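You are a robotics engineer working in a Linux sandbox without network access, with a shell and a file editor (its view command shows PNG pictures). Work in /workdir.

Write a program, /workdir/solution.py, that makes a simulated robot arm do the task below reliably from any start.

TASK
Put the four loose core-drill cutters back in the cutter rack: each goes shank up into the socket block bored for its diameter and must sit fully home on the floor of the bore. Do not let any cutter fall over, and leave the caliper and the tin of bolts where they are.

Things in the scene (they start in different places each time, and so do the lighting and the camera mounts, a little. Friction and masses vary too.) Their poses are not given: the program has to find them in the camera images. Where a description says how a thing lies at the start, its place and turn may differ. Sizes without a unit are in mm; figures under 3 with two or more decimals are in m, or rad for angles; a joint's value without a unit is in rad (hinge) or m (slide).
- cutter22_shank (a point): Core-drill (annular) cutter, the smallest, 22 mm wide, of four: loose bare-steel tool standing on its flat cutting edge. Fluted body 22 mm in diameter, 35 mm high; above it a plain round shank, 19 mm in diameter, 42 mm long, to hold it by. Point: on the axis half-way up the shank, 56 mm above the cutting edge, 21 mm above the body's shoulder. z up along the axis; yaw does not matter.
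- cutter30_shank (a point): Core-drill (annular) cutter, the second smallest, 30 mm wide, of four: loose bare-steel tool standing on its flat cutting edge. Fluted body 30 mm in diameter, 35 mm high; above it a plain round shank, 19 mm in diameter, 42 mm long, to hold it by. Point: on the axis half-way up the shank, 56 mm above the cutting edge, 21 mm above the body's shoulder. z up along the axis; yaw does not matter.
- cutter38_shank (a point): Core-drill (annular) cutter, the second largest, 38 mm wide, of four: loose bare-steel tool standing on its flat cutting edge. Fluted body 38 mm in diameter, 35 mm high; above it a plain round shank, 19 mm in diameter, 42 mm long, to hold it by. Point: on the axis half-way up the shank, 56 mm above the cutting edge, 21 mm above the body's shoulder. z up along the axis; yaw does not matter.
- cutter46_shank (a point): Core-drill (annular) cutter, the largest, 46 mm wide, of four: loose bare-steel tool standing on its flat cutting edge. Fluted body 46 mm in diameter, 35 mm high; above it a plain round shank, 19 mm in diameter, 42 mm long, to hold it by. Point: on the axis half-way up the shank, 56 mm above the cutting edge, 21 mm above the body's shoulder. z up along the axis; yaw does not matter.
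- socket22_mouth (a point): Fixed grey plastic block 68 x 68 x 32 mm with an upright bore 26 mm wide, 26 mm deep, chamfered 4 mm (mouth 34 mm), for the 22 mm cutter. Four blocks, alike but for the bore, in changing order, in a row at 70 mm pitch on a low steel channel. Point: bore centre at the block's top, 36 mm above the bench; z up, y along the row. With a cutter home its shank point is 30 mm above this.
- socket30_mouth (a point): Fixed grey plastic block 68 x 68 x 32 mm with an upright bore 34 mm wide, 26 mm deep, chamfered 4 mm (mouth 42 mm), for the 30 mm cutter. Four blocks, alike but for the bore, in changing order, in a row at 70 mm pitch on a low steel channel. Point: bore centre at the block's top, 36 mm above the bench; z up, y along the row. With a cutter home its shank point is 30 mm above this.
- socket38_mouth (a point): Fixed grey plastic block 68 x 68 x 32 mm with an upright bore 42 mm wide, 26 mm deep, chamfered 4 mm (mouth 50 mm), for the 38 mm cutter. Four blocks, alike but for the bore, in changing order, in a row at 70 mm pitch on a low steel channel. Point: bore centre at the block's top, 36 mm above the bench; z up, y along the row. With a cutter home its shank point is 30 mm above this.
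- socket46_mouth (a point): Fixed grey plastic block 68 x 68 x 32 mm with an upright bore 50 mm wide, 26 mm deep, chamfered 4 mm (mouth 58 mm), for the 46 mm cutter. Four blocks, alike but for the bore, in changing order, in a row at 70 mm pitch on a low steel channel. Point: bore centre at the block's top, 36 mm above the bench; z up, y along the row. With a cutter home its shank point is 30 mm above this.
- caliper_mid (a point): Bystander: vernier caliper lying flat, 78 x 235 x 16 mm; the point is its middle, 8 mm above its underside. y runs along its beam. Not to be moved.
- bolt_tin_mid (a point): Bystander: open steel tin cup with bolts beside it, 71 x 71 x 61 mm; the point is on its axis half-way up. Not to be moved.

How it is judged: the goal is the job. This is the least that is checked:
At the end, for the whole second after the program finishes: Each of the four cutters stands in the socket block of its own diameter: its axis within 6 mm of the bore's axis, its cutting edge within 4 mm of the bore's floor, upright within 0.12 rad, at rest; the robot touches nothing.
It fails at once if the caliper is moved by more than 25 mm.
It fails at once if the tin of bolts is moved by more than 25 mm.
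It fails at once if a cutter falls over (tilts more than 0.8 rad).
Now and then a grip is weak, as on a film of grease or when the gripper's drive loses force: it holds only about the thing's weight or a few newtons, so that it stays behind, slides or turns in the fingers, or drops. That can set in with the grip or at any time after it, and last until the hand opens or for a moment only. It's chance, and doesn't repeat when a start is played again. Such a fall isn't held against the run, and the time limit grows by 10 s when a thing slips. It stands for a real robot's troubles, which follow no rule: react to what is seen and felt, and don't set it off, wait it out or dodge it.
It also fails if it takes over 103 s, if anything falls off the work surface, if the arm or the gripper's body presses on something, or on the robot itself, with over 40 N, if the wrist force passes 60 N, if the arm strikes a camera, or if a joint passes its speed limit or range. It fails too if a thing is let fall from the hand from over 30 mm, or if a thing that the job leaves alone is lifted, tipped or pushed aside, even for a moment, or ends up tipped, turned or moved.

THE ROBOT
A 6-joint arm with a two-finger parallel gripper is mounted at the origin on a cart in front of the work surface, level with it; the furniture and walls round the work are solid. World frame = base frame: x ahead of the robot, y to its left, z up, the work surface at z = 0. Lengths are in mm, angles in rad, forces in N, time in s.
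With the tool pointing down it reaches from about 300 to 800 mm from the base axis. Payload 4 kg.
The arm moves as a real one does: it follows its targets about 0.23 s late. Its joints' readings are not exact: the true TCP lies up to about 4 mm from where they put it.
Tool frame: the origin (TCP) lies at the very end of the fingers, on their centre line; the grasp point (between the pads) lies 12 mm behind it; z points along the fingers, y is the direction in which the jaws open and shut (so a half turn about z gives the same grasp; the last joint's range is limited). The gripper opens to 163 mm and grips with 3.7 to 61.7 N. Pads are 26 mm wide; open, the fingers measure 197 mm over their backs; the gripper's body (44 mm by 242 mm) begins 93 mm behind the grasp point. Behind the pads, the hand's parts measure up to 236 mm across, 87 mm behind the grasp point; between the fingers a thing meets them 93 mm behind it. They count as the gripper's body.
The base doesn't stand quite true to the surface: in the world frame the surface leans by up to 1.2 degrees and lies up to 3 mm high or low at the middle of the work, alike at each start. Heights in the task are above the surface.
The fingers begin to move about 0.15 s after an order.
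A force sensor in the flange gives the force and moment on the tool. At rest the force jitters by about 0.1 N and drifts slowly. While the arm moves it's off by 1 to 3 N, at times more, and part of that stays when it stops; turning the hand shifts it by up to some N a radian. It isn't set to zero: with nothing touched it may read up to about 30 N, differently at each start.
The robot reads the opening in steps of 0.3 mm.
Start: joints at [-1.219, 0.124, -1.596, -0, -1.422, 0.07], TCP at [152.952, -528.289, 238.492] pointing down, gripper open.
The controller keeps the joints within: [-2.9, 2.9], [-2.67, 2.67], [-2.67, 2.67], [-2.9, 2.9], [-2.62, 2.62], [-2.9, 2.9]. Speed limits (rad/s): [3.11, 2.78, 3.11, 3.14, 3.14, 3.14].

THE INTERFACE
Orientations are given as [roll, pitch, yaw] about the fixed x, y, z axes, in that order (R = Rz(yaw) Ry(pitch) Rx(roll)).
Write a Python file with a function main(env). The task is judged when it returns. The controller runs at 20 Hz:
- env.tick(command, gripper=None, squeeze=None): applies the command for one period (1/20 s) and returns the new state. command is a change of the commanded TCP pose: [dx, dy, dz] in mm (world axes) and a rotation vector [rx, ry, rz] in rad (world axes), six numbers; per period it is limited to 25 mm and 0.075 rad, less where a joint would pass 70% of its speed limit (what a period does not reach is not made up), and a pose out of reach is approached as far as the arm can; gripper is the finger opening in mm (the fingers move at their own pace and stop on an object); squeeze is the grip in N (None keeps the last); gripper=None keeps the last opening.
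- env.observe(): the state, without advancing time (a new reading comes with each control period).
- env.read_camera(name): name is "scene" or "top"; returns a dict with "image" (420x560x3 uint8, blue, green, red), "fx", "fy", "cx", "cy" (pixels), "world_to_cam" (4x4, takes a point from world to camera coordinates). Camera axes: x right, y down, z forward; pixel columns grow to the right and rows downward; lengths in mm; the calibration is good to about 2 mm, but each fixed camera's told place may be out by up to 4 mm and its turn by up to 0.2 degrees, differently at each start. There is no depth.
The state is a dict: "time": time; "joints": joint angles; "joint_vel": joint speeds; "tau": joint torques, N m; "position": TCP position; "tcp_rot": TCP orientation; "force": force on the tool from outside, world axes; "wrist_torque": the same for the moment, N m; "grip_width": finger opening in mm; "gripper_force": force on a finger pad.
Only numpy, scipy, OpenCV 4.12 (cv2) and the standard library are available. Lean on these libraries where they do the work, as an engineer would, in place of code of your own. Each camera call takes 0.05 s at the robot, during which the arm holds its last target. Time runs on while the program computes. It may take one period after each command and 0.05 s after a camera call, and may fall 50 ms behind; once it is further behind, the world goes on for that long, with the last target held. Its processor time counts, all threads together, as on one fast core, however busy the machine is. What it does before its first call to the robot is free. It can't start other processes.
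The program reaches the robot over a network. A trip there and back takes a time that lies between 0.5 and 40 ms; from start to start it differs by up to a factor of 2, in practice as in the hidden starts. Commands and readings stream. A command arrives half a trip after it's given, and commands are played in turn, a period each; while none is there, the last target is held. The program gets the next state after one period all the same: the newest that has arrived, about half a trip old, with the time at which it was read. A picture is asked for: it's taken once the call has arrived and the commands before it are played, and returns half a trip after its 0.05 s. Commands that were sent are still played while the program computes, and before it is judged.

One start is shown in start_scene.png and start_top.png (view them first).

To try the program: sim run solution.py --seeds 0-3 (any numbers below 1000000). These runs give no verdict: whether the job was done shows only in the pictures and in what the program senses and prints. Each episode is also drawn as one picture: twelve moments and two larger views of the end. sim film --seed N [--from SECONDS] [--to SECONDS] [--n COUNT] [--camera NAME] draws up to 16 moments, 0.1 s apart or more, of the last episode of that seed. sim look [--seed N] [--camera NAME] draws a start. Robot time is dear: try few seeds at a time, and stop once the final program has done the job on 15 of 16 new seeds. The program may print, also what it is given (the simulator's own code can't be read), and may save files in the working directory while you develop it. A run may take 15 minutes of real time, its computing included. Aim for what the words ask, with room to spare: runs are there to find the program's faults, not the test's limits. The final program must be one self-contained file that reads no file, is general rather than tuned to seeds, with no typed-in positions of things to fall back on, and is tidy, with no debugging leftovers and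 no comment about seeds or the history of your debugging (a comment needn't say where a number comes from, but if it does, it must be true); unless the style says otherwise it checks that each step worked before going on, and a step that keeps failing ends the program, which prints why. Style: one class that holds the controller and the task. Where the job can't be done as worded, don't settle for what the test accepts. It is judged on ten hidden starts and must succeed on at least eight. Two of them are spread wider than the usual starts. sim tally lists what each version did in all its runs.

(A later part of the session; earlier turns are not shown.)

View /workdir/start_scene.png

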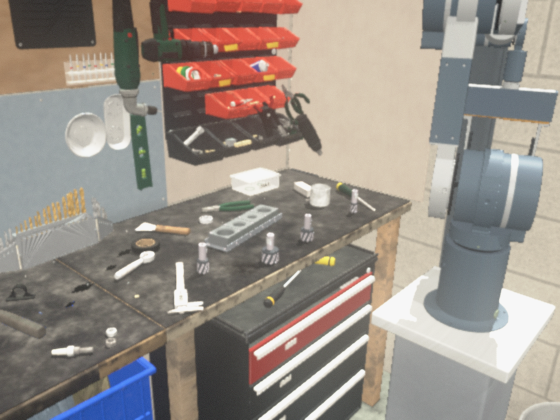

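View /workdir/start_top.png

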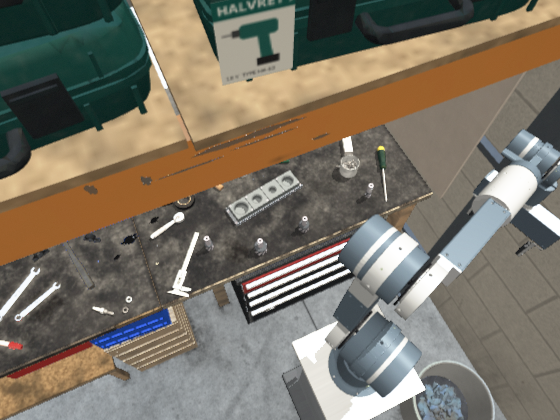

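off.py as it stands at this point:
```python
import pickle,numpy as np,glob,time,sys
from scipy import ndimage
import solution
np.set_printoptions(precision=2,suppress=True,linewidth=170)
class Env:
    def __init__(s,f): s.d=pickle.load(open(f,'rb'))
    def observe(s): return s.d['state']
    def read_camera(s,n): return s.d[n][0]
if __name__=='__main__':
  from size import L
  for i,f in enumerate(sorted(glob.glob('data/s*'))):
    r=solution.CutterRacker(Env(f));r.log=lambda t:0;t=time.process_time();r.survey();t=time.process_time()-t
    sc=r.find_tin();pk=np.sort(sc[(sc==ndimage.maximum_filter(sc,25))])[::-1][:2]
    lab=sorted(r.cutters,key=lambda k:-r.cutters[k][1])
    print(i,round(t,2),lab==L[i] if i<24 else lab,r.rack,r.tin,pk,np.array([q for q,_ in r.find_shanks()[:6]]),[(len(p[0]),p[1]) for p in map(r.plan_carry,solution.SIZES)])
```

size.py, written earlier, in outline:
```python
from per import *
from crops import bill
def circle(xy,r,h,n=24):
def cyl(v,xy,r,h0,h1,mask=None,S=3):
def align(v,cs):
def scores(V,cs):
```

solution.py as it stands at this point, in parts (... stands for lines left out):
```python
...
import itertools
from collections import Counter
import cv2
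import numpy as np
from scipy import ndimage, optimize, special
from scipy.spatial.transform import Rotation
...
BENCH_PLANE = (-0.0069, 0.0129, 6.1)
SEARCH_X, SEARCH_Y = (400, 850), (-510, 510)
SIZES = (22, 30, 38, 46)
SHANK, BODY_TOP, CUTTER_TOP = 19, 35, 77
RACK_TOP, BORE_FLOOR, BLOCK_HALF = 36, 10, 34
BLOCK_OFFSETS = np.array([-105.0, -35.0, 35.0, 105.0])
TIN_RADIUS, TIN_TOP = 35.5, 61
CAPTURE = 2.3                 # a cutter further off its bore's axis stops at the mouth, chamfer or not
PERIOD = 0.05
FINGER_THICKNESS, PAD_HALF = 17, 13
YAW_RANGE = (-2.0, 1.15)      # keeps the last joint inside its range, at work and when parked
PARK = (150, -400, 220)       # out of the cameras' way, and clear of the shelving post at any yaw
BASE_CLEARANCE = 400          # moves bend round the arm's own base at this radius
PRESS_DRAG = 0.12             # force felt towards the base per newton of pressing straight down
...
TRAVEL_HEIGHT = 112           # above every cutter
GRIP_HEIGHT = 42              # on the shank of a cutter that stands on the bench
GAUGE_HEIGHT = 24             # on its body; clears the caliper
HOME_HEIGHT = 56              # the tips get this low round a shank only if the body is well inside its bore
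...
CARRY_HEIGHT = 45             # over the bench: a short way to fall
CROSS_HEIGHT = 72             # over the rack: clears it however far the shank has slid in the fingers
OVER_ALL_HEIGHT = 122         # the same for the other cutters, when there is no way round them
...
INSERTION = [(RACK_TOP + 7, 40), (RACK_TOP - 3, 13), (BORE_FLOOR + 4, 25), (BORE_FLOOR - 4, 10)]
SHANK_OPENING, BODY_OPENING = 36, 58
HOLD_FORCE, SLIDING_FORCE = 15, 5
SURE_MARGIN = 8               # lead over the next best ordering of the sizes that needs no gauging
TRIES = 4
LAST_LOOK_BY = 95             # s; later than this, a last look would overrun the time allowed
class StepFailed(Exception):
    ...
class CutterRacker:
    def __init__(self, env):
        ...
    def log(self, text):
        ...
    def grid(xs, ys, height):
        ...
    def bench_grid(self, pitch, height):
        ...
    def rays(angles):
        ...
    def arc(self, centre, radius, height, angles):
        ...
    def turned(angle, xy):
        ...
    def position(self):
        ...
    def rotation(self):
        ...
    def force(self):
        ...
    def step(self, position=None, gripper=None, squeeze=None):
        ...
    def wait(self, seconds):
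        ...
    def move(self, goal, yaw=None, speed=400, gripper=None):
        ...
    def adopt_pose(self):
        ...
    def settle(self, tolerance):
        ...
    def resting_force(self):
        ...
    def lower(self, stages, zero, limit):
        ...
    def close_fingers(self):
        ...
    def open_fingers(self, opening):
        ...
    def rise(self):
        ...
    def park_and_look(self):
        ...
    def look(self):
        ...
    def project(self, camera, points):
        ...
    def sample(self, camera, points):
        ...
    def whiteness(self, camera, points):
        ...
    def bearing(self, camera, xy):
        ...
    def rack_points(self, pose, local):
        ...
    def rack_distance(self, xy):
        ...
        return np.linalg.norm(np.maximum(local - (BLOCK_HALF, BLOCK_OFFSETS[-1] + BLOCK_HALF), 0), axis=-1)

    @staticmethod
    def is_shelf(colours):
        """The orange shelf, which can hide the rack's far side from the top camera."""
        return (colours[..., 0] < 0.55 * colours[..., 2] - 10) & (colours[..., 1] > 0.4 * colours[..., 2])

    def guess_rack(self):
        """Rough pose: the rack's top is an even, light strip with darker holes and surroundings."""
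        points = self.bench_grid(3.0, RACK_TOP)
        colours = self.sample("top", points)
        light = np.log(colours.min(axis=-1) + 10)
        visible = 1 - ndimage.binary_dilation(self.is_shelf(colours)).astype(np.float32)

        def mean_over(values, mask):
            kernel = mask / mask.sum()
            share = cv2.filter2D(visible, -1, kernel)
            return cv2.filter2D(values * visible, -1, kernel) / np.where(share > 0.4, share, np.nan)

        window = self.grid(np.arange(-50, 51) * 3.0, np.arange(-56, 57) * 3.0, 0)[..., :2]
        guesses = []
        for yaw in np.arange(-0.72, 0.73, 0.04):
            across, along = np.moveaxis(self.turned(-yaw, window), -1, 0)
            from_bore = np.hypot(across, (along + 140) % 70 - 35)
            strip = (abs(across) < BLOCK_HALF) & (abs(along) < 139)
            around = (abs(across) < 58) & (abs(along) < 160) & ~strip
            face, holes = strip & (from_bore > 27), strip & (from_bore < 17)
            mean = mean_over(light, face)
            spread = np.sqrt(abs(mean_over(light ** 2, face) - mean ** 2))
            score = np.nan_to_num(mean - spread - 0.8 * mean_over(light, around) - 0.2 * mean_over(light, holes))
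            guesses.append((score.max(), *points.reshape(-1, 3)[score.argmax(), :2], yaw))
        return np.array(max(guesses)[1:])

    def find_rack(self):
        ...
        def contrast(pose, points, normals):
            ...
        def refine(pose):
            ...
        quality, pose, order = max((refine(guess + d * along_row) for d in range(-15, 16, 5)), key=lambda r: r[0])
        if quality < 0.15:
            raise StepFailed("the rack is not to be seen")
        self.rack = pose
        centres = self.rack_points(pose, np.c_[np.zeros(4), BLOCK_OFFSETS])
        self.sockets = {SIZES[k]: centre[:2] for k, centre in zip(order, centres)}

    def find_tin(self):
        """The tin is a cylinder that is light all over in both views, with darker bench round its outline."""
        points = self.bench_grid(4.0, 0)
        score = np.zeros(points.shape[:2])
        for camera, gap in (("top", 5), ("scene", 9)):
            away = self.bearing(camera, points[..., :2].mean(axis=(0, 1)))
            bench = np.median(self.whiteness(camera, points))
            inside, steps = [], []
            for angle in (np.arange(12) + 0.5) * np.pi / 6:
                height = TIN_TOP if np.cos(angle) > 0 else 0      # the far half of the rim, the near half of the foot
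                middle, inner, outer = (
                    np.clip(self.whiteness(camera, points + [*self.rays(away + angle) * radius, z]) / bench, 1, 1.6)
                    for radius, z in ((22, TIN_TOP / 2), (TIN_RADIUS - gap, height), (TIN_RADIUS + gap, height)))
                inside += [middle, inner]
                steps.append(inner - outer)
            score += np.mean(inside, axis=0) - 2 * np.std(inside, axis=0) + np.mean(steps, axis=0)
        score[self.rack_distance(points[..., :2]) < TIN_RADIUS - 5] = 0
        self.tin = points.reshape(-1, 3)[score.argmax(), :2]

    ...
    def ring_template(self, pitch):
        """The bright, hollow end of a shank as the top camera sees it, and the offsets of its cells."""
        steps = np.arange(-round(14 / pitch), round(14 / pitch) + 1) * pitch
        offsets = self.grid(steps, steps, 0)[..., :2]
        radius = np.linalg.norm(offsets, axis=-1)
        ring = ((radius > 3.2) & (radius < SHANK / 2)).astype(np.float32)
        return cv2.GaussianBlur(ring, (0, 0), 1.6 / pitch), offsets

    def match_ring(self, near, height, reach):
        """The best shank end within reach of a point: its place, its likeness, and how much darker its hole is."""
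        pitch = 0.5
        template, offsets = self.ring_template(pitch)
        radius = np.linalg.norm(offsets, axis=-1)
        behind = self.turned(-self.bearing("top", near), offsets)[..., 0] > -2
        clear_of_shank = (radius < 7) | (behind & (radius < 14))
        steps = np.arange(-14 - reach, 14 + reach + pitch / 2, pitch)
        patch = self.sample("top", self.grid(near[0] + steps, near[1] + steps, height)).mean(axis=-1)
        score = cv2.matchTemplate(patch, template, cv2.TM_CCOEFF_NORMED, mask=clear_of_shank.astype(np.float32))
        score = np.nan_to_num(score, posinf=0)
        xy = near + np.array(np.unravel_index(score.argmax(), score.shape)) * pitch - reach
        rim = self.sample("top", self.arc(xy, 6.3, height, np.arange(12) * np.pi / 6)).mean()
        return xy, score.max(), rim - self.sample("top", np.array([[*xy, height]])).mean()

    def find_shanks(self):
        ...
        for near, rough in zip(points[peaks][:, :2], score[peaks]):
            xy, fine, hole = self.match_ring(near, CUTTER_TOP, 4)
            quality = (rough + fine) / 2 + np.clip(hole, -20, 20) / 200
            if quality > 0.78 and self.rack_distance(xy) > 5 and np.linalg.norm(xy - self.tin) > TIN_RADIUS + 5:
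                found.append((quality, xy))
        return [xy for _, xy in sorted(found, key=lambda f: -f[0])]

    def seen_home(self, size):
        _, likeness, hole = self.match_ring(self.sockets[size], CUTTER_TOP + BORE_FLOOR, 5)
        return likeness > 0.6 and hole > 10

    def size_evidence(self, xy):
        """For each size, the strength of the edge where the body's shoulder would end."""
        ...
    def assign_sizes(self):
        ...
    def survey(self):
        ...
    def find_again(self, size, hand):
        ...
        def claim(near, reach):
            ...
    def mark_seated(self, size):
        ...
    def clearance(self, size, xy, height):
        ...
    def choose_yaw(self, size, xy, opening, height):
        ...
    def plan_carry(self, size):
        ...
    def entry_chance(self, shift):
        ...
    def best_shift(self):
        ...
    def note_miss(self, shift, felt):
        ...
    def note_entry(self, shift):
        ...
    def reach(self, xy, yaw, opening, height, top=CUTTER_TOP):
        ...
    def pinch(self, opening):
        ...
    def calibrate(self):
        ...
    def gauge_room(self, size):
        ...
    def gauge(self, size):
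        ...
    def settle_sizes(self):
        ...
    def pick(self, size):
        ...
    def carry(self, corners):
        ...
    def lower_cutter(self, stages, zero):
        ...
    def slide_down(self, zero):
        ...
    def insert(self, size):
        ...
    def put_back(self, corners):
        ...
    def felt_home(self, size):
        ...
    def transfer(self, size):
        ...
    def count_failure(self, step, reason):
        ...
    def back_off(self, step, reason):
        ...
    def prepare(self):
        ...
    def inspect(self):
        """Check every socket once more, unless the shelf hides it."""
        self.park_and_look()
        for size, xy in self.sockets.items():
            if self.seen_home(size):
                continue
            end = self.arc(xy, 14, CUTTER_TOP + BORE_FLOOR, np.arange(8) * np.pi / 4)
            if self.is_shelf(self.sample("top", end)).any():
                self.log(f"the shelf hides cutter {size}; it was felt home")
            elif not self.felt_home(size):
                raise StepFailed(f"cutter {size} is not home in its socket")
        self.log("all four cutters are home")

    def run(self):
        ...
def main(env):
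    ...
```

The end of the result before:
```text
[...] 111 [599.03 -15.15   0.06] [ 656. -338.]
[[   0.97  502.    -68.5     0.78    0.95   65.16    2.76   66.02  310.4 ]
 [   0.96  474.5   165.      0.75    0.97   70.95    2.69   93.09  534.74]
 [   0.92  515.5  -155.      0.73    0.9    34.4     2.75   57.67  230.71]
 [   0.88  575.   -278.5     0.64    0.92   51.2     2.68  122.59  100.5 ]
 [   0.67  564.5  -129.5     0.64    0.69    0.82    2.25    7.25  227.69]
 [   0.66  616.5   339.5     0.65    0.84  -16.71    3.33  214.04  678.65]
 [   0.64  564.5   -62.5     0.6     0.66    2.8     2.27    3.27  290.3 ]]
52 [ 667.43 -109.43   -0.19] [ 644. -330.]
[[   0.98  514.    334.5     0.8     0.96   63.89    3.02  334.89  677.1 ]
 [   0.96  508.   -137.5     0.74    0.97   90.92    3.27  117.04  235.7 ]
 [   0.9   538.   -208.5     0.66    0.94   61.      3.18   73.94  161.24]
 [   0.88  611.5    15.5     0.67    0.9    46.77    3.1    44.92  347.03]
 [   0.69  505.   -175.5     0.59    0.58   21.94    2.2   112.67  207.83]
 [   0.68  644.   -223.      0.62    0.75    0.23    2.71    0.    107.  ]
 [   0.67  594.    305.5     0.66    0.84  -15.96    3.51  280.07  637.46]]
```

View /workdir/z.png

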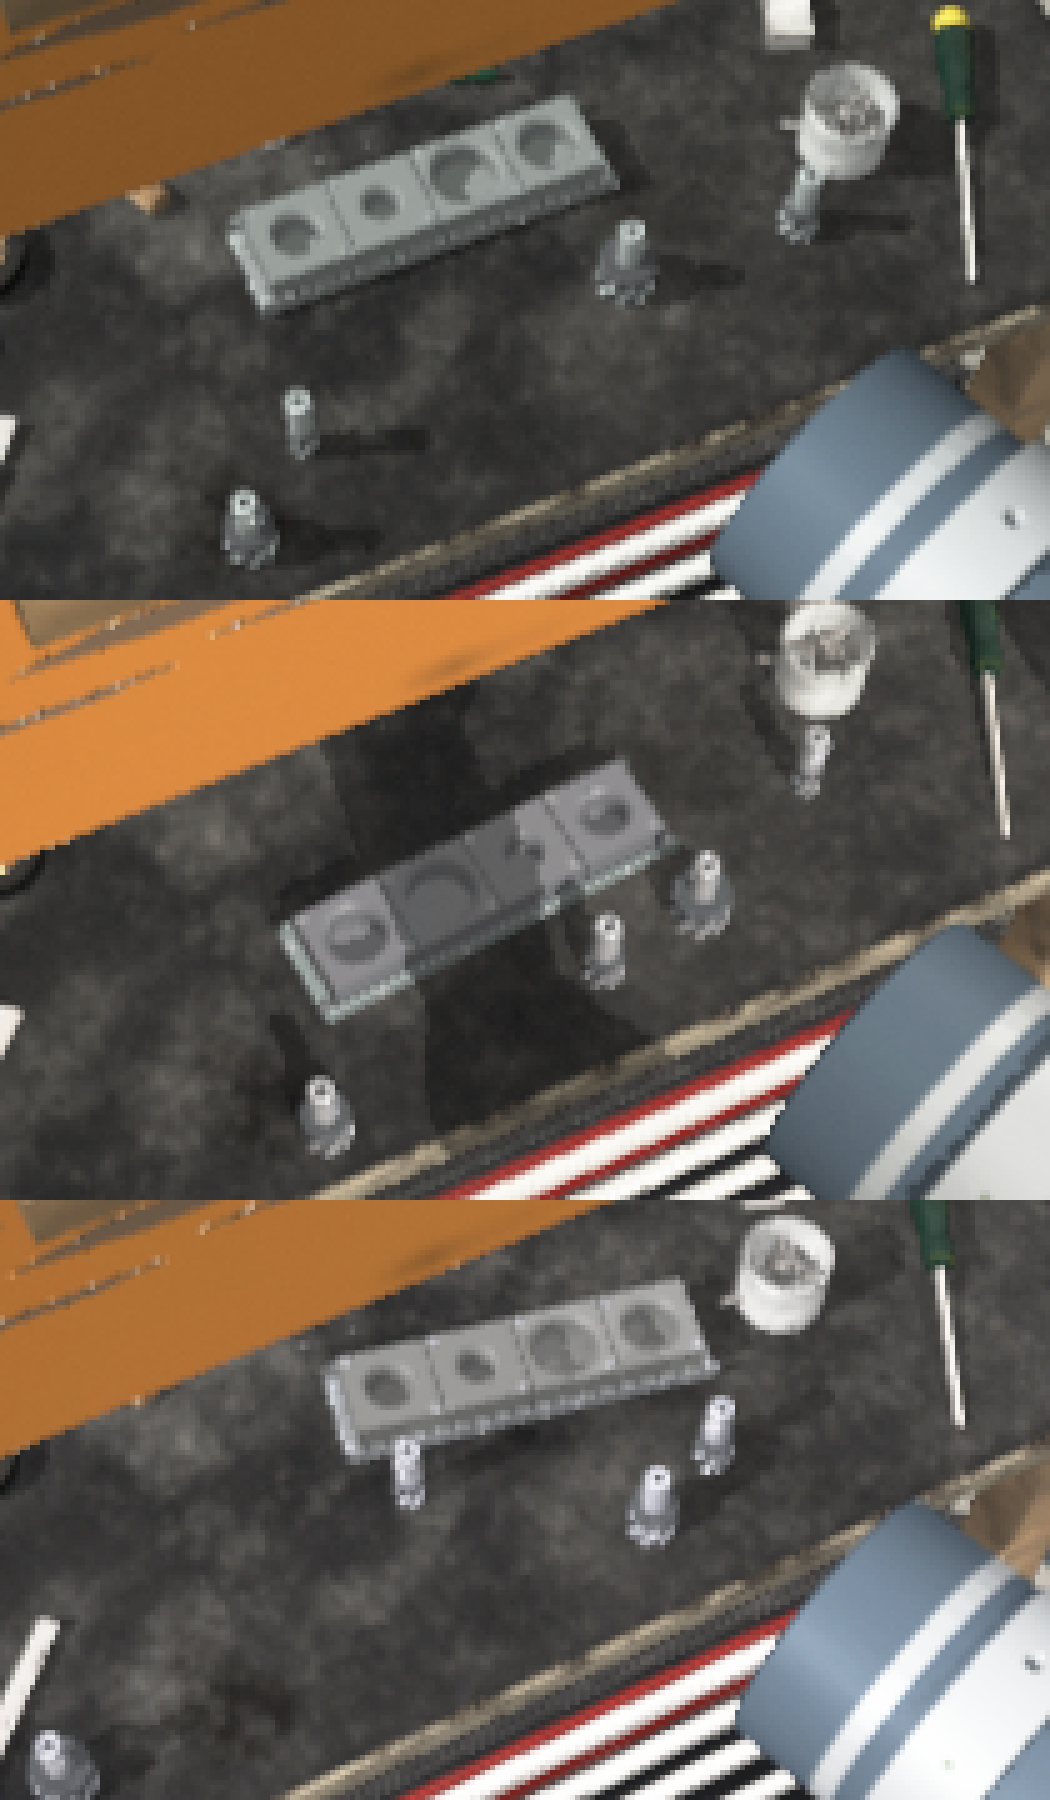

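```bash
cd /workdir; cat > shadow.py <<'E'
from off import *
import cv2,importlib,v17
M=importlib.import_module(sys.argv[1]);rng=np.random.default_rng(1);E=[];D=[];bad=[]
for f in sorted(glob.glob('data/s*')):
    r=v17.CutterRacker(Env(f));r.look();r.find_rack()
    q=M.CutterRacker(Env(f));q.look();q.find_rack();D.append(np.mean([q.sockets[k]-r.sockets[k] for k in M.SIZES],0))
    d=max(np.linalg.norm(q.sockets[k]-r.sockets[k]) for k in M.SIZES)
    if d>1.2: print(f,'clean differs',d)
    base=q.sockets
    for t in range(2):
        e=Env(f);im=e.d['top'][0]['image'].astype('f')
        c=r.rack[:2]+(0,rng.uniform(-150,150));a=rng.uniform(-.8,.8);w=rng.uniform(30,110)
        P=r.project('top',np.c_[c+r.turned(a,np.array([[-400,-w],[400,-w],[400,w],[-400,w]])),[36]*4])
        m=cv2.GaussianBlur(cv2.fillConvexPoly(np.zeros(im.shape[:2],'u1'),(P*16).astype('i4'),1,shift=4).astype('f'),(0,0),.5)
        e.d['top'][0]['image']=(im*(1-.36*m[...,None])).astype('u1')
        q=M.CutterRacker(e);q.look()
        try: q.find_rack();E.append(max(np.linalg.norm(q.sockets[k]-base[k]) for k in M.SIZES))
        except M.StepFailed: E.append(999)
        if E[-1]>4: bad.append((f[6:9],round(E[-1])))
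E=np.array(E);print(len(E),'median',np.median(E),'>2',(E>2).sum(),'>4',bad);print('vs v17',np.mean(D,0),np.std(D,0))
E
python3 shadow.py v17
```

```text
118 median 0.4803321860826878 >2 42 >4 [('000', 140), ('002', 140), ('002', 141), ('003', 70), ('003', 999), ('004', 5), ('005', 210), ('005', 999), ('007', 210), ('009', 6), ('010', 140), ('010', 210), ('013', 70), ('014', 999), ('016', 70), ('017', 70), ('020', 5), ('022', 999), ('026', 70), ('027', 999), ('028', 140), ('029', 70), ('031', 999), ('033', 999), ('035', 210), ('040', 209), ('041', 70), ('047', 70), ('049', 70), ('050', 139), ('050', 999), ('052', 999), ('055', 999), ('055', 999), ('106', 140), ('111', 71), ('111', 999)]
vs v17 [0. 0.] [0. 0.]
```

```bash
cd /workdir; python3 - <<'E'
s=open('solution.py').read()
a=s.index('    def guess_rack');b=s.index('    def find_tin')
s=s[:a]+'''    def rack_edges(self, bores):
        """Points on the edges of the blocks' top faces, and the normals that point off the faces."""
        circle = self.rays(np.arange(32) * np.pi / 16)
        side = np.c_[np.full(16, BLOCK_HALF - EDGE_BIAS), np.linspace(-30, 30, 16)]
        square = np.vstack([self.turned(k * np.pi / 2, side) for k in range(4)])
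        points = np.array([np.r_[square, circle * (size / 2 + MOUTH)] + (0, o) for size, o in zip(bores, BLOCK_OFFSETS)])
        return points, np.array([np.r_[np.repeat(circle[::8], len(side), axis=0), -circle]] * len(points))

    def guess_rack(self):
        """Rough poses: the rack's top is a light strip, even but for shadows, with darker holes and surroundings."""
        points = self.bench_grid(3.0, RACK_TOP)
        colours = self.sample("top", points)
        light = np.log(colours.min(axis=-1) + 10)
        rough = np.minimum(np.hypot(*np.gradient(light)), 0.1)
        visible = 1 - ndimage.binary_dilation(self.is_shelf(colours)).astype(np.float32)

        def mean_over(values, mask):
            kernel = mask / mask.sum()
            share = cv2.filter2D(visible, -1, kernel)
            return cv2.filter2D(values * visible, -1, kernel) / np.where(share > 0.4, share, np.nan)

        window = self.grid(np.arange(-50, 51) * 3.0, np.arange(-56, 57) * 3.0, 0)[..., :2]
        guesses = []
        for yaw in np.arange(-0.72, 0.73, 0.04):
            across, along = np.moveaxis(self.turned(-yaw, window), -1, 0)
            from_bore = np.hypot(across, (along + 140) % 70 - 35)
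            strip = (abs(across) < BLOCK_HALF) & (abs(along) < 139)
            around = (abs(across) < 52) & (abs(along) < 157) & ~strip
            face, holes = strip & (from_bore > 27), strip & (from_bore < 17)
            score = np.nan_to_num(mean_over(light - ROUGH * rough, face) - 0.8 * mean_over(light, around)
                                  - 0.2 * mean_over(light, holes), nan=-np.inf)
            guesses.append((score.max(), *points.reshape(-1, 3)[score.argmax(), :2], yaw))
        return np.array(max(guesses)[1:])

    def find_rack(self):
        """Fit the edges of the blocks' top faces, by ratios of brightness that shadows keep, and tell the bores apart."""
        image = self.views["top"]["image"]
        light = np.where(ndimage.binary_dilation(self.is_shelf(image)), np.nan, np.log(image.mean(axis=-1) + 1))

        def contrast(pose, points, normals):
            """How much darker it is just off each block's face than on it."""
            inner, outer = (ndimage.map_coordinates(light, self.project("top", side).T[::-1], order=1) for side in
                            (self.rack_points(pose, (points + d * normals).reshape(-1, 2)) for d in (-2, 2)))
            return np.tanh(np.nan_to_num(inner - outer) / SOFT).reshape(len(points), -1).mean(axis=1)

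        alike = [self.rack_edges([size] * 4) for size in SIZES]
        scale = np.array([1, 1, 0.01])

        def refine(pose):
            for _ in range(2):
                fits = np.transpose([contrast(pose, *edges) for edges in alike])
                bores = [SIZES[k] for k in optimize.linear_sum_assignment(fits, maximize=True)[1]]
                edges = self.rack_edges(bores)
                fit = optimize.minimize(lambda d: -contrast(pose + d * scale, *edges).mean(), np.zeros(3),
                                        method="Nelder-Mead",
                                        options={"initial_simplex": 3 * np.eye(4, 3), "xatol": 0.05})
                pose = pose + fit.x * scale
            return -fit.fun, pose, bores, fits

        guess = self.guess_rack()
        along_row = np.r_[self.rays(guess[2] + np.pi / 2), 0]
        quality, pose, bores, fits = max((refine(guess + d * along_row) for d in range(-15, 16, 5)), key=lambda r: r[0])
        self.dbg=(guess,quality,fits,bores)
        if quality < 0.15:
            raise StepFailed("the rack is not to be seen")
        self.rack = pose
        self.sockets = dict(zip(bores, self.rack_points(pose, np.c_[np.zeros(4), BLOCK_OFFSETS])[:, :2]))

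'''+s[b:]
s=s.replace("\nPERIOD = ","\nimport os\nEDGE_BIAS,MOUTH,SOFT,ROUGH=map(float,os.environ.get('PAR','0,4,.2,3').split(','))\nPERIOD = ")
open('cand.py','w').write(s)
t=open('shadow.py').read()
t=t.replace("    base=q.sockets\n","    base=q.sockets;from size import margin;MG.append((margin(q.dbg[2],q.dbg[3]),q.dbg[1]))\n").replace("E=[];","E=[];MG=[];MS=[];")
t=t.replace("        if E[-1]>4: bad.append((f[6:9],round(E[-1])))","        if E[-1]>4: bad.append((f[6:9],round(E[-1]),r.turned(-r.rack[2],q.dbg[0][:2]-r.rack[:2]).round().tolist()))\n        else: MS.append((margin(q.dbg[2],q.dbg[3]),q.dbg[1]))")
t+="print('margin,quality clean',np.min(MG,0)*10,np.median(MG,0)*10,'shadow',np.min(MS,0)*10)\n"
open('shadow2.py','w').write(t)
E
for p in 0,4,.2,3 0,3,.2,0 0,4,.1,6 0,5,.2,1.5; do (OMP_NUM_THREADS=1 PAR=$p python3 shadow2.py cand > o_$p.txt 2>&1 &) ; done; sleep 200; while pgrep -f shadow2 >/dev/null; do sleep 5; done; tail -n 8 o_*.txt
```

```text
==> o_0,3,.2,0.txt <==
data/s020.pkl clean differs 507.6925887244774
Traceback (most recent call last):
  File "/workdir/shadow2.py", line 6, in <module>
    q=M.CutterRacker(Env(f));q.look();q.find_rack();D.append(np.mean([q.sockets[k]-r.sockets[k] for k in M.SIZES],0))
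                                      ~~~~~~~~~~~^^
  File "/workdir/cand.py", line 333, in find_rack
    raise StepFailed("the rack is not to be seen")
cand.StepFailed: the rack is not to be seen

==> o_0,4,.1,6.txt <==
Traceback (most recent call last):
  File "/workdir/shadow2.py", line 6, in <module>
    q=M.CutterRacker(Env(f));q.look();q.find_rack();D.append(np.mean([q.sockets[k]-r.sockets[k] for k in M.SIZES],0))
                                      ~~~~~~~~~~~^^
  File "/workdir/cand.py", line 333, in find_rack
    raise StepFailed("the rack is not to be seen")
cand.StepFailed: the rack is not to be seen

==> o_0,4,.2,3.txt <==
data/s020.pkl clean differs 508.5885666205537
Traceback (most recent call last):
  File "/workdir/shadow2.py", line 6, in <module>
    q=M.CutterRacker(Env(f));q.look();q.find_rack();D.append(np.mean([q.sockets[k]-r.sockets[k] for k in M.SIZES],0))
                                      ~~~~~~~~~~~^^
  File "/workdir/cand.py", line 333, in find_rack
    raise StepFailed("the rack is not to be seen")
cand.StepFailed: the rack is not to be seen

==> o_0,5,.2,1.5.txt <==
data/s020.pkl clean differs 498.67231713523313
Traceback (most recent call last):
  File "/workdir/shadow2.py", line 6, in <module>
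    q=M.CutterRacker(Env(f));q.look();q.find_rack();D.append(np.mean([q.sockets[k]-r.sockets[k] for k in M.SIZES],0))
                                      ~~~~~~~~~~~^^
  File "/workdir/cand.py", line 333, in find_rack
    raise StepFailed("the rack is not to be seen")
cand.StepFailed: the rack is not to be seen
```

```bash
cd /workdir; python3 - <<'E'
s=open('cand.py').read()
a=s.index('    def guess_rack');b=s.index('    def find_rack')
s=s[:a]+'''    def guess_rack(self, light):
        """A few rough poses at which the slopes of brightness agree with the rack's edges, whatever the bores' order."""
        pitch = 2.5
        cells = self.bench_grid(pitch, RACK_TOP)
        flat = ndimage.map_coordinates(light, np.moveaxis(self.project("top", cells), -1, 0)[::-1], order=1)
        slopes = np.nan_to_num(np.gradient(flat)).astype(np.float32)
        slopes /= np.hypot(*slopes) + ROUGH
        points, normals = (np.reshape(part, (-1, 2)) for part in zip(*(self.rack_edges([size] * 4) for size in SIZES)))
        bins = (np.arange(-60, 62) - 0.5) * pitch
        yaws = np.arange(-0.72, 0.73, 0.03)
        scores = []
        for yaw in yaws:
            kernels = (np.histogram2d(*self.turned(yaw, points).T, bins, weights=-component)[0]
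                       for component in self.turned(yaw, normals).T)
            scores.append(sum(cv2.filter2D(slope, -1, kernel, borderType=cv2.BORDER_CONSTANT)
                              for slope, kernel in zip(slopes, kernels)))
        score, yaw = np.max(scores, axis=0), yaws[np.argmax(scores, axis=0)]
        peaks = score == ndimage.maximum_filter(score, 5)
        return np.c_[cells[peaks][:, :2], yaw[peaks]][np.argsort(-score[peaks])[:6]]

'''+s[b:]
s=s.replace('''        guess = self.guess_rack()
        along_row = np.r_[self.rays(guess[2] + np.pi / 2), 0]
        quality, pose, bores, fits = max((refine(guess + d * along_row) for d in range(-15, 16, 5)), key=lambda r: r[0])
        self.dbg=(guess,quality,fits,bores)
''','''        res = list(map(refine, self.guess_rack(light)))
        quality, pose, bores, fits = max(res, key=lambda r: r[0])
        self.dbg=(res[0][1],quality,fits,bores,max([r[0] for r in res if np.linalg.norm(r[1]-pose)>4]+[0]))
''')
open('cand.py','w').write(s)
t=open('shadow2.py').read().replace("q.dbg[1]))","q.dbg[1],q.dbg[1]-q.dbg[4]))")
open('shadow2.py','w').write(t)
E
rm o_*; for p in 0,4,.2,.08 0,3,.2,.04 0,4,.1,.08 0,5,.2,.15; do OMP_NUM_THREADS=1 PAR=$p python3 shadow2.py cand > o_$p.txt 2>&1 & done; wait; tail -n 8 o_*.txt
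```

```text
==> o_0,3,.2,.04.txt <==
data/s034.pkl clean differs 2.0708940121044517
data/s035.pkl clean differs 1.3672919654945843
data/s037.pkl clean differs 1.3050067702652268
data/s050.pkl clean differs 1.22035512144908
data/s051.pkl clean differs 1.2595573921813128
118 median 0.09633931097175472 >2 0 >4 []
vs v17 [-0.39 -0.11] [0.43 0.16]
margin,quality clean [0.43 5.47 0.91] [0.9  6.63 1.55] shadow [0.26 5.56 0.88]

==> o_0,4,.1,.08.txt <==
data/s052.pkl clean differs 1.328231634014934
data/s053.pkl clean differs 2.0461013828206256
data/s054.pkl clean differs 2.6411168776030167
data/s055.pkl clean differs 2.463883930899853
data/s111.pkl clean differs 1.542536631112105
118 median 0.1773566773238423 >2 2 >4 []
vs v17 [-1.41 -0.03] [0.75 0.25]
margin,quality clean [0.32 7.   1.09] [1.46 7.95 1.85] shadow [0.25 6.83 1.04]

==> o_0,4,.2,.08.txt <==
data/s034.pkl clean differs 1.710469202168111
data/s035.pkl clean differs 1.3597929389373171
data/s037.pkl clean differs 1.4080901533039758
data/s042.pkl clean differs 1.4934961464443794
data/s051.pkl clean differs 1.475548061573532
118 median 0.12874299120720892 >2 0 >4 []
vs v17 [-0.51 -0.08] [0.41 0.15]
margin,quality clean [0.77 5.38 0.91] [1.14 6.64 1.57] shadow [0.26 5.46 0.9 ]

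==> o_0,5,.2,.15.txt <==
data/s032.pkl clean differs 1.4265453474392262
data/s034.pkl clean differs 1.7060234661512026
data/s037.pkl clean differs 1.323983583613007
data/s045.pkl clean differs 1.2185566245180022
data/s051.pkl clean differs 1.4117925668910283
118 median 0.10095531771098352 >2 0 >4 []
vs v17 [-0.48 -0.07] [0.38 0.14]
margin,quality clean [0.57 5.23 0.77] [1.28 6.6  1.53] shadow [0.3  5.3  0.71]
```

```bash
cd /workdir; rm o_*; for p in 0,4,.35,.08 0,3.5,.5,.08 0.6,4,.3,.08 0,4.5,.5,.08; do OMP_NUM_THREADS=1 PAR=$p python3 shadow2.py cand > o_$p.txt 2>&1 & done; wait; tail -n 5 o_*.txt
cat > hole.py <<'E'
from off import *
import cv2
def cands(r):
    points=r.bench_grid(1.,77);light=r.whiteness('top',points);bench=np.median(light)
    rim=np.array([ndimage.shift(light,np.round(6*d),order=0,mode='nearest') for d in r.rays(np.arange(8)*np.pi/4)])
    hole=(np.sort(rim,0)[1]-light)/bench
    pk=(hole==ndimage.maximum_filter(hole,15))&(hole>.1)&(rim.min(0)>1.5*bench);o=[]
    for xy,h in zip(points[pk][:,:2],hole[pk]):
        if r.rack_distance(xy)<20 or np.linalg.norm(xy-r.tin)<45: continue
        f=[]
        for cam,off in(('top',[0]),('scene',np.arange(-10,11,2.))):
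            side=r.rays(r.bearing(cam,xy)+np.pi/2);hs=np.arange(38,56,3.) if cam=='top' else np.arange(44,72,4.)
            col=lambda d:r.whiteness(cam,np.array([[*(xy+side*d),z] for z in hs])).mean()
            f.append(max((col(d-3)+col(d+3))/2/min(col(d-15),col(d+15)) for d in off))
        fl=r.whiteness('top',np.array([[*(xy+r.turned(r.bearing('top',xy),np.array([-11,b]))),z] for b in np.arange(-8,9,2.) for z in np.arange(0,22,3.)]))
        o.append([*xy,h,*f,fl.std()/fl.mean(),fl.mean()/bench])
    return np.array(o)
P=[];N=[]
for f in sorted(glob.glob('data/s*')):
    r=solution.CutterRacker(Env(f));r.look();r.find_rack();r.find_tin();t=r.find_shanks()[:4];c=cands(r)
    d=np.array([min(np.linalg.norm(x[:2]-p) for p in t) for x in c])
    if (d<4).sum()!=4: print(f,(d<4).sum())
    P+=list(np.c_[c,d][d<4]);N+=[[*x,int(f[6:9])] for x in c[d>=4]]
P=np.array(P);N=np.array(N);print(np.percentile(P[:,2:],[0,2,10,50,100],axis=0));print(len(N));print(N[np.argsort(-N[:,2])][:45])
E
python3 hole.py
```

```text
==> o_0,3.5,.5,.08.txt <==
data/s052.pkl clean differs 1.491295542928783
data/s111.pkl clean differs 1.3417936882488626
118 median 0.07434805661717969 >2 0 >4 []
vs v17 [ 0.05 -0.19] [0.35 0.19]
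margin,quality clean [0.3  3.14 0.56] [0.57 4.08 0.99] shadow [0.11 3.17 0.55]

==> o_0,4,.35,.08.txt <==
data/s007.pkl clean differs 1.4172380843209327
data/s034.pkl clean differs 1.690208133406821
118 median 0.0766376240990082 >2 0 >4 []
vs v17 [-0.06 -0.15] [0.32 0.17]
margin,quality clean [0.4  3.98 0.71] [0.78 5.15 1.23] shadow [0.12 4.03 0.7 ]

==> o_0,4.5,.5,.08.txt <==
data/s106.pkl clean differs 1.267254538364183
data/s111.pkl clean differs 1.496401482686561
118 median 0.06747412757549395 >2 0 >4 []
vs v17 [ 0.06 -0.19] [0.38 0.19]
margin,quality clean [0.26 3.1  0.57] [0.53 4.04 0.97] shadow [0.04 3.13 0.57]

==> o_0.6,4,.3,.08.txt <==
data/s029.pkl clean differs 1.2208230863706535
data/s034.pkl clean differs 1.9647143622056218
118 median 0.0863651871669055 >2 0 >4 []
vs v17 [-0.15 -0.09] [0.29 0.14]
margin,quality clean [0.51 4.52 0.69] [0.88 5.8  1.26] shadow [0.16 4.58 0.68]
data/s110.pkl 3
[[0.22 0.72 1.2  0.08 0.98 0.  ]
 [0.31 0.83 1.25 0.09 1.03 0.  ]
 [0.54 0.96 1.42 0.1  1.12 0.5 ]
 [0.97 1.49 1.84 0.14 1.32 0.71]
 [1.83 5.71 3.52 0.34 2.55 2.69]]
536
[[438.   452.     1.61   3.02   1.2    0.51   1.31  30.  ]
 [423.   428.     1.57   2.91   1.03   0.12   1.43  51.  ]
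 [429.   422.     1.48   3.78   1.04   0.1    1.1   41.  ]
 [426.   436.     1.45   3.54   1.05   0.13   1.05  16.  ]
 [422.   439.     1.44   3.83   1.06   0.16   1.3    8.  ]
 [470.   424.     1.42   2.05   1.12   0.05   0.98   4.  ]
 [448.   429.     1.41   2.68   1.59   0.23   1.44  21.  ]
 [467.   460.     1.37   3.41   1.18   0.1    0.96  47.  ]
 [519.   422.     1.35   2.7    1.95   0.35   2.62   4.  ]
 [425.   440.     1.33   3.57   1.08   0.07   1.22  30.  ]
 [520.   420.     1.3    1.41   1.65   0.03   1.17  18.  ]
 [510.   402.     1.3    3.78   1.34   0.4    2.53  50.  ]
 [461.   450.     1.28   2.1    1.16   0.05   0.95  33.  ]
 [438.   457.     1.26   2.93   1.17   0.54   1.55  27.  ]
 [469.   465.     1.24   2.76   1.41   0.5    1.63  55.  ]
 [475.   450.     1.23   2.43   1.51   0.51   1.36  13.  ]
 [447.   441.     1.23   2.13   2.     0.43   1.79   7.  ]
 [442.   439.     1.22   3.22   1.27   0.29   1.45  20.  ]
 [463.   436.     1.21   2.28   1.15   0.03   0.92  43.  ]
 [470.   452.     1.2    2.88   1.25   0.04   1.02   2.  ]
 [556.   478.     1.2    1.49   1.54   0.05   1.16  32.  ]
 [486.   431.     1.19   2.28   1.33   0.31   1.16  28.  ]
 [483.   426.     1.17   2.75   2.49   0.51   2.2    7.  ]
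 [478.   424.     1.17   2.46   2.59   0.34   2.56  41.  ]
 [479.   425.     1.16   1.97   2.41   0.42   2.8   20.  ]
 [462.   438.     1.16   2.97   1.22   0.03   0.91  13.  ]
 [485.   413.     1.15   2.19   1.13   0.03   0.98  44.  ]
 [453.   440.     1.15   2.72   1.13   0.44   1.04  17.  ]
 [456.   456.     1.14   2.96   1.14   0.09   0.95  55.  ]
 [466.   467.     1.14   2.66   1.83   0.47   1.77   1.  ]
 [444.   430.     1.12   3.41   1.03   0.19   1.03  17.  ]
 [459.   415.     1.12   3.43   1.02   0.03   0.92  42.  ]
 [499.   449.     1.12   2.32   2.28   0.45   2.06   1.  ]
 [454.   441.     1.12   2.52   1.11   0.03   0.98  34.  ]
 [498.   438.     1.11   2.17   2.31   0.41   2.14  48.  ]
 [501.   445.     1.11   2.98   2.03   0.45   2.06  55.  ]
 [447.   449.     1.1    2.11   3.06   0.46   1.66  35.  ]
 [446.   448.     1.08   2.47   1.16   0.46   1.41   6.  ]
 [525.   423.     1.08   2.06   2.17   0.39   1.45  25.  ]
 [441.   421.     1.07   3.13   1.03   0.13   1.05  21.  ]
 [455.   459.     1.07   2.38   1.15   0.06   0.92 111.  ]
 [448.   451.     1.07   2.52   1.14   0.07   0.88   5.  ]
 [517.   445.     1.07   3.62   2.87   0.43   2.15   2.  ]
 [515.   434.     1.06   2.5    2.4    0.39   2.07  38.  ]
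 [487.   415.     1.06   1.95   3.09   0.17   1.11  11.  ]]
```

```bash
cd /workdir; cat > hole.py <<'E'
from off import *
import cv2
def cands(r):
    points=r.bench_grid(1.,77);light=r.whiteness('top',points);bench=np.median(light)
    rim=np.array([ndimage.shift(light,np.round(5.5*d),order=0,mode='nearest') for d in r.rays(np.arange(12)*np.pi/6)])
    hole=(rim.mean(0)-light-1.0*rim.std(0))/rim.mean(0)
    pk=(hole==ndimage.maximum_filter(hole,15))&(hole>.02)&(rim.mean(0)>1.9*bench);o=[]
    t,offs=r.ring_template(.5);m=(np.linalg.norm(offs,axis=-1)<6.5).astype('f')
    for xy,h in zip(points[pk][:,:2],hole[pk]):
        if r.rack_distance(xy)<20 or np.linalg.norm(xy-r.tin)<45: continue
        side=r.rays(r.bearing('scene',xy)+np.pi/2);hs=np.arange(44,72,4.)
        col=lambda d:r.whiteness('scene',np.array([[*(xy+side*d),z] for z in hs])).mean()
        sc=max((col(d-3)+col(d+3))/2/min(col(d-15),col(d+15)) for d in np.arange(-10,11,2.))
        st=np.arange(-15,15.1,.5);patch=r.sample('top',r.grid(xy[0]+st,xy[1]+st,77)).mean(-1)
        n=np.nan_to_num(cv2.matchTemplate(patch,t,cv2.TM_CCOEFF_NORMED,mask=m)).max()
        ang=np.arange(12)*np.pi/6
        out=np.sort(r.whiteness('top',r.arc(xy,13,77,ang))/r.whiteness('top',r.arc(xy,6,77,ang)).mean())
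        o.append([*xy,h,n,sc,out[2]])
    return np.array(o)
P=[];N=[]
for f in sorted(glob.glob('data/s*')):
    r=solution.CutterRacker(Env(f));r.look();r.find_rack();r.find_tin();t=r.find_shanks()[:4];c=cands(r)
    d=np.array([min(np.linalg.norm(x[:2]-p) for p in t) for x in c])
    if (d<4).sum()!=4: print(f,(d<4).sum(),c[d>4])
    P+=list(np.c_[c,d][d<4]);N+=[[*x,int(f[6:9])] for x in c[d>=4]]
P=np.array(P);N=np.array(N);print(np.percentile(P[:,2:],[0,2,10,50,100],axis=0));print(len(N));print(N[np.argsort(-N[:,3])][:25])
E
python3 hole.py
```

```text
data/s110.pkl 3 [[ 422.    428.      0.3     0.57    1.05    0.91]
 [ 432.    439.      0.14    0.63    1.1     1.  ]
 [ 444.    427.      0.05    0.42    1.03    0.47]
 [ 445.    463.      0.2     0.57    3.34    0.57]
 [ 462.    437.      0.17    0.74    1.22    1.01]
 [ 472.    431.      0.3     0.86    1.16    0.89]
 [ 488.    419.      0.09    0.8     1.3     0.65]
 [ 505.    418.      0.1     0.54    2.22    0.65]
 [ 542.   -106.      0.06    0.43    2.14    0.59]
 [ 564.   -290.      0.22    0.83    2.94    0.48]
 [ 572.   -346.      0.06    0.5     3.25    0.69]
 [ 604.   -293.      0.13    0.5     3.41    0.6 ]
 [ 628.    115.      0.1     0.66    1.16    0.79]
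 [ 678.    362.      0.06    0.54    2.4     0.58]
 [ 681.    347.      0.14    0.76    1.94    1.16]
 [ 683.    372.      0.03    0.42    2.49    0.49]
 [ 686.   -324.      0.03    0.4     1.63    0.57]]
[[0.08 0.45 1.2  0.19 0.  ]
 [0.12 0.64 1.25 0.28 0.  ]
 [0.18 0.8  1.42 0.32 0.5 ]
 [0.32 0.92 1.84 0.38 0.71]
 [0.57 0.96 3.51 0.53 2.69]]
800
[[494.   438.     0.21   0.97   2.07   0.94  15.  ]
 [509.   447.     0.29   0.96   2.04   0.98  33.  ]
 [556.   478.     0.39   0.95   1.54   0.94  32.  ]
 [501.   455.     0.33   0.95   2.09   0.95  24.  ]
 [501.   445.     0.36   0.94   2.03   0.92  55.  ]
 [472.   436.     0.3    0.94   1.54   0.94  30.  ]
 [511.   444.     0.05   0.93   2.16   0.83  24.  ]
 [515.   434.     0.38   0.93   2.4    0.95  38.  ]
 [691.   352.     0.18   0.93   1.66   1.03  27.  ]
 [682.   349.     0.16   0.92   1.61   1.05  36.  ]
 [529.   411.     0.12   0.92   1.8    0.76   4.  ]
 [492.   417.     0.21   0.92   1.88   0.81  46.  ]
 [525.   423.     0.32   0.92   2.17   0.97  25.  ]
 [489.   408.     0.2    0.92   1.18   0.84  14.  ]
 [489.   399.     0.34   0.91   1.14   1.02  40.  ]
 [488.   426.     0.11   0.91   1.5    0.52  27.  ]
 [515.   422.     0.2    0.91   1.67   0.96  31.  ]
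 [500.   412.     0.23   0.91   1.63   0.82  50.  ]
 [692.   353.     0.08   0.9    1.53   0.98   9.  ]
 [537.   458.     0.12   0.9    1.54   0.83  10.  ]
 [478.   424.     0.43   0.9    2.59   0.95  41.  ]
 [689.   349.     0.13   0.9    1.55   0.99  48.  ]
 [533.   374.     0.16   0.9    1.24   0.8   40.  ]
 [535.   446.     0.04   0.9    1.35   0.89   9.  ]
 [523.   418.     0.16   0.9    2.34   0.87  44.  ]]
```

```bash
cd /workdir; python3 - <<'E'
s=open('cand.py').read()
s=s.replace("\nimport os\nEDGE_BIAS,MOUTH,SOFT,ROUGH=map(float,os.environ.get('PAR','0,4,.2,3').split(','))\nPERIOD = ","\nPERIOD = ")
s=s.replace("BLOCK_HALF - EDGE_BIAS","BLOCK_HALF").replace("/ SOFT)","/ 0.3)").replace("+ ROUGH","+ 0.08")
s=s.replace('''        points = np.array([np.r_[square, circle * (size / 2 + MOUTH)] + (0, o) for size, o in zip(bores, BLOCK_OFFSETS)])
        return points, np.array([np.r_[np.repeat(circle[::8], len(side), axis=0), -circle]] * len(points))
''','''        normals = np.r_[np.repeat(circle[::8], len(side), axis=0), -circle]
        points = [np.r_[square, circle * (size / 2 + 4)] + (0, offset) for size, offset in zip(bores, BLOCK_OFFSETS)]
        return np.array(points), np.array([normals] * len(points))
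''')
s=s.replace('''"""Points on the edges of the blocks' top faces, and the normals that point off the faces."""''','''"""For each block, points on its top face's outline and half-way down its chamfer, and normals off the face."""''')
s=s.replace("return -fit.fun, pose, bores, fits","return -fit.fun, pose, bores")
a=s.index("        res = list(map(refine");b=s.index("        if quality < 0.15:")
s=s[:a]+"        quality, pose, bores = max(map(refine, self.guess_rack(light)), key=lambda fit: fit[0])\n"+s[b:]
s=s.replace("if quality < 0.15:","if quality < 0.3:")
s=s.replace('''"""Fit the edges of the blocks' top faces, by ratios of brightness that shadows keep, and tell the bores apart."""''','''"""Fit the edges of the blocks and tell the bores apart, by ratios of brightness, which shadows keep."""''')
s=s.replace('''"""A few rough poses at which the slopes of brightness agree with the rack's edges, whatever the bores' order."""''','''"""A few rough poses at which the slopes of brightness agree with the rack's edges, in any order of bores."""''')
a=s.index('    def match_ring');b=s.index('    def seen_home')
s=s[:a]+'''    def match_ring(self, near, height, reach, extent=14):
        """The best shank end within reach of a point: its place, its likeness, and how much darker its hole is."""
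        pitch = 0.5
        template, offsets = self.ring_template(pitch)
        radius = np.linalg.norm(offsets, axis=-1)
        behind = self.turned(-self.bearing("top", near), offsets)[..., 0] > -2
        clear_of_shank = (radius < 7) | (behind & (radius < extent))
        steps = np.arange(-14 - reach, 14 + reach + pitch / 2, pitch)
        patch = self.sample("top", self.grid(near[0] + steps, near[1] + steps, height)).mean(axis=-1)
        score = cv2.matchTemplate(patch, template, cv2.TM_CCOEFF_NORMED, mask=clear_of_shank.astype(np.float32))
        score = np.nan_to_num(score, posinf=0)
        xy = near + np.array(np.unravel_index(score.argmax(), score.shape)) * pitch - reach
        rim = self.sample("top", self.arc(xy, 6.3, height, CLOCK)).mean()
        return xy, score.max(), rim - self.sample("top", np.array([[*xy, height]])).mean()

    def whole_rings(self, points, light, bright):
        """Shank ends that stand out from the bench, as (quality, place)."""
        template, _ = self.ring_template(1.5)
        score = np.pad(cv2.matchTemplate(light, template, cv2.TM_CCOEFF_NORMED), len(template) // 2)
        peaks = (score == ndimage.maximum_filter(score, 15)) & (score > 0.55) & bright
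        for near, rough in zip(points[peaks][:, :2], score[peaks]):
            xy, fine, hole = self.match_ring(near, CUTTER_TOP, 4)
            quality = (rough + fine) / 2 + np.clip(hole, -20, 20) / 200
            if quality > 0.78:
                yield quality, xy

    def merged_rings(self, points, light, bright):
        """Shank ends that partly merge with something light behind them, told by their holes, as (quality, place)."""
        radius = np.linalg.norm(self.ring_template(1.5)[1], axis=-1)
        rim = (abs(radius - 5.5) < 0.8) / np.sum(abs(radius - 5.5) < 0.8)
        mean = cv2.filter2D(light, -1, rim)
        depth = (mean - light - np.sqrt(abs(cv2.filter2D(light ** 2, -1, rim) - mean ** 2))) / (mean + 1)
        for near in points[(depth == ndimage.maximum_filter(depth, 11)) & (depth > 0.08) & bright][:, :2]:
            xy, likeness, _ = self.match_ring(near, CUTTER_TOP, 2, extent=7)
            ring, around = (self.whiteness("top", self.arc(xy, r, CUTTER_TOP, CLOCK)) for r in (6, 13))
            if likeness > 0.7 and np.sort(around)[2] < 0.55 * ring.mean():
                yield 0.8 * likeness, xy

    def find_shanks(self):
        """Places of the cutters that stand on the bench, the most convincing first."""
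        points = self.bench_grid(1.5, CUTTER_TOP)
        light = self.whiteness("top", points)
        bright = cv2.blur(light, (9, 9)) > 1.9 * np.median(light)
        rings = [*self.whole_rings(points, light, bright), *self.merged_rings(points, light, bright)]
        places = []
        for _, xy in sorted(rings, key=lambda ring: -ring[0]):
            if self.rack_distance(xy) > 5 and all(np.linalg.norm(xy - other) > 40 for other in [self.tin, *places]):
                places.append(xy)
        return places

'''+s[b:]
s=s.replace("\nSIZES = (","CLOCK = np.arange(12) * np.pi / 6\n\nSIZES = (").replace("for angle in (np.arange(12) + 0.5) * np.pi / 6:","for angle in CLOCK + np.pi / 12:").replace("CUTTER_TOP + BORE_FLOOR, np.arange(8) * np.pi / 4)","CUTTER_TOP + BORE_FLOOR, CLOCK)")
open('solution.py','w').write(s)
E
awk 'length>120{print FNR": "length}' solution.py
cat > cmp.py <<'E'
from off import *
import v17
for f in sorted(glob.glob('data/s*')):
    r=solution.CutterRacker(Env(f));r.look();t=time.process_time();r.survey();t=time.process_time()-t;p=r.find_shanks()
    o=v17.CutterRacker(Env(f));o.look()
    try:
        o.survey();dc=max(np.linalg.norm(r.cutters[k]-o.cutters[k]) for k in r.cutters);ds=max(np.linalg.norm(r.sockets[k]-o.sockets[k]) for k in r.cutters)
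    except v17.StepFailed: dc=ds=99
    if len(p)!=4 or dc>0 or ds>1.5: print(f[6:9],round(t,2),dc,round(ds,1),p[4:],r.cutters if dc else '',r.assign_sizes())
E
python3 cmp.py; python3 stress.py
```

```text
001 0.67 0.0 0.4 [array([622.5, 216. ])]  set()
008 0.72 0.0 0.8 [array([ 561. , -296.5])]  set()
014 0.73 0.0 0.4 [array([771.5,  91. ])]  set()
028 0.68 0.0 0.4 [array([771.5,  66.5])]  set()
034 0.68 0.0 1.7 []  set()
040 0.65 0.0 0.6 [array([765.5,  79. ])]  set()
106 0.64 0.0 0.5 [array([ 448.5, -171. ])]  set()
110 0.58 99 99 [] {22: array([539., 134.]), 30: array([ 564.5, -289.5]), 38: array([481., 196.]), 46: array([ 572.5, -144. ])} set()
0 shelf8 0.0 1.5 0 set()
0 shelf20 0.0 1.9 23 set()
1 shanks 5
2 shelf20 0.0 1.6 29 set()
3 shelf8 0.0 1.9 0 set()
3 shelf20 the rack is not to be seen
4 shelf8 0.0 2.2 0 set()
5 shelf8 0.0 1.8 4 set()
5 shelf20 0.0 1.6 0 set()
6 shelf8 0.0 2.1 0 set()
6 shelf20 0.0 2.2 4 set()
7 shelf8 0.0 1.7 6 set()
7 shelf20 0.0 1.5 8 set()
8 shanks 5
8 shelf8 0.0 2.7 0 set()
8 shelf20 0.0 1.7 0 set()
9 shelf8 0.0 2.4 26 set()
9 shelf20 0.0 2.3 23 set()
10 shelf20 0.0 140.1 0 set()
12 shelf8 0.0 2.3 0 set()
12 shelf20 0.0 2.6 0 set()
13 shelf8 0.0 1.8 8 set()
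13 shelf20 0.0 1.5 8 set()
14 shanks 5
15 shelf8 0.0 2.3 0 set()
15 shelf20 0.0 1.7 0 set()
16 shelf8 0.0 1.6 0 set()
16 shelf20 0.0 3.7 0 set()
19 shelf8 0.0 1.6 4 set()
19 shelf20 0.0 1.5 0 set()
20 shelf20 the rack is not to be seen
20 noise 59.9 0.1 4 {46, 30, 38, 22}
21 shelf8 0.0 2.9 0 set()
21 shelf20 0.0 2.1 0 set()
22 shelf8 0.0 1.8 798 set()
22 shelf20 0.0 1.9 794 set()
23 shelf20 0.0 1.9 4 set()
24 shelf8 0.0 2.3 0 set()
24 shelf20 0.0 1.8 0 set()
27 shelf8 0.0 2.1 4 set()
28 shanks 5
28 shelf8 0.0 2.0 0 set()
28 shelf20 0.0 2.0 0 set()
29 shelf8 0.0 2.0 0 set()
30 shelf20 0.0 2.1 6 set()
31 shelf8 0.0 3.0 0 {38, 46, 22}
31 shelf20 0.0 2.2 0 {38, 46, 22}
32 shelf8 0.0 2.3 4 set()
37 shelf8 0.0 1.5 4 set()
38 shelf8 0.0 1.7 4 set()
39 shelf8 0.0 1.6 0 set()
40 shanks 5
40 shelf8 0.0 1.6 4 set()
41 shelf20 0.0 1.5 0 set()
42 shelf8 0.0 2.3 0 set()
42 shelf20 0.0 2.7 0 set()
45 shelf8 0.0 1.6 4 set()
47 shelf8 0.0 2.3 4 set()
47 shelf20 0.0 1.7 4 set()
50 shelf8 0.0 1.5 0 set()
51 shelf8 0.0 2.0 0 set()
51 shelf20 0.0 1.6 0 set()
53 shelf8 0.0 1.7 0 set()
54 shelf8 0.0 1.7 0 set()
54 shelf20 0.0 1.8 0 set()
55 shelf8 0.0 1.8 0 set()
55 shelf20 0.0 2.3 0 set()
56 shanks 5
56 shelf20 the rack is not to be seen
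57 shelf8 0.0 1.5 0 set()
57 shelf20 the rack is not to be seen
58 shelf8 the rack is not to be seen
58 shelf20 the rack is not to be seen
Counter({(45, 4): 195, (45, 5): 34, (72, 3): 5, (72, 4): 2}) 2.0080905 0.014564146999987315
```

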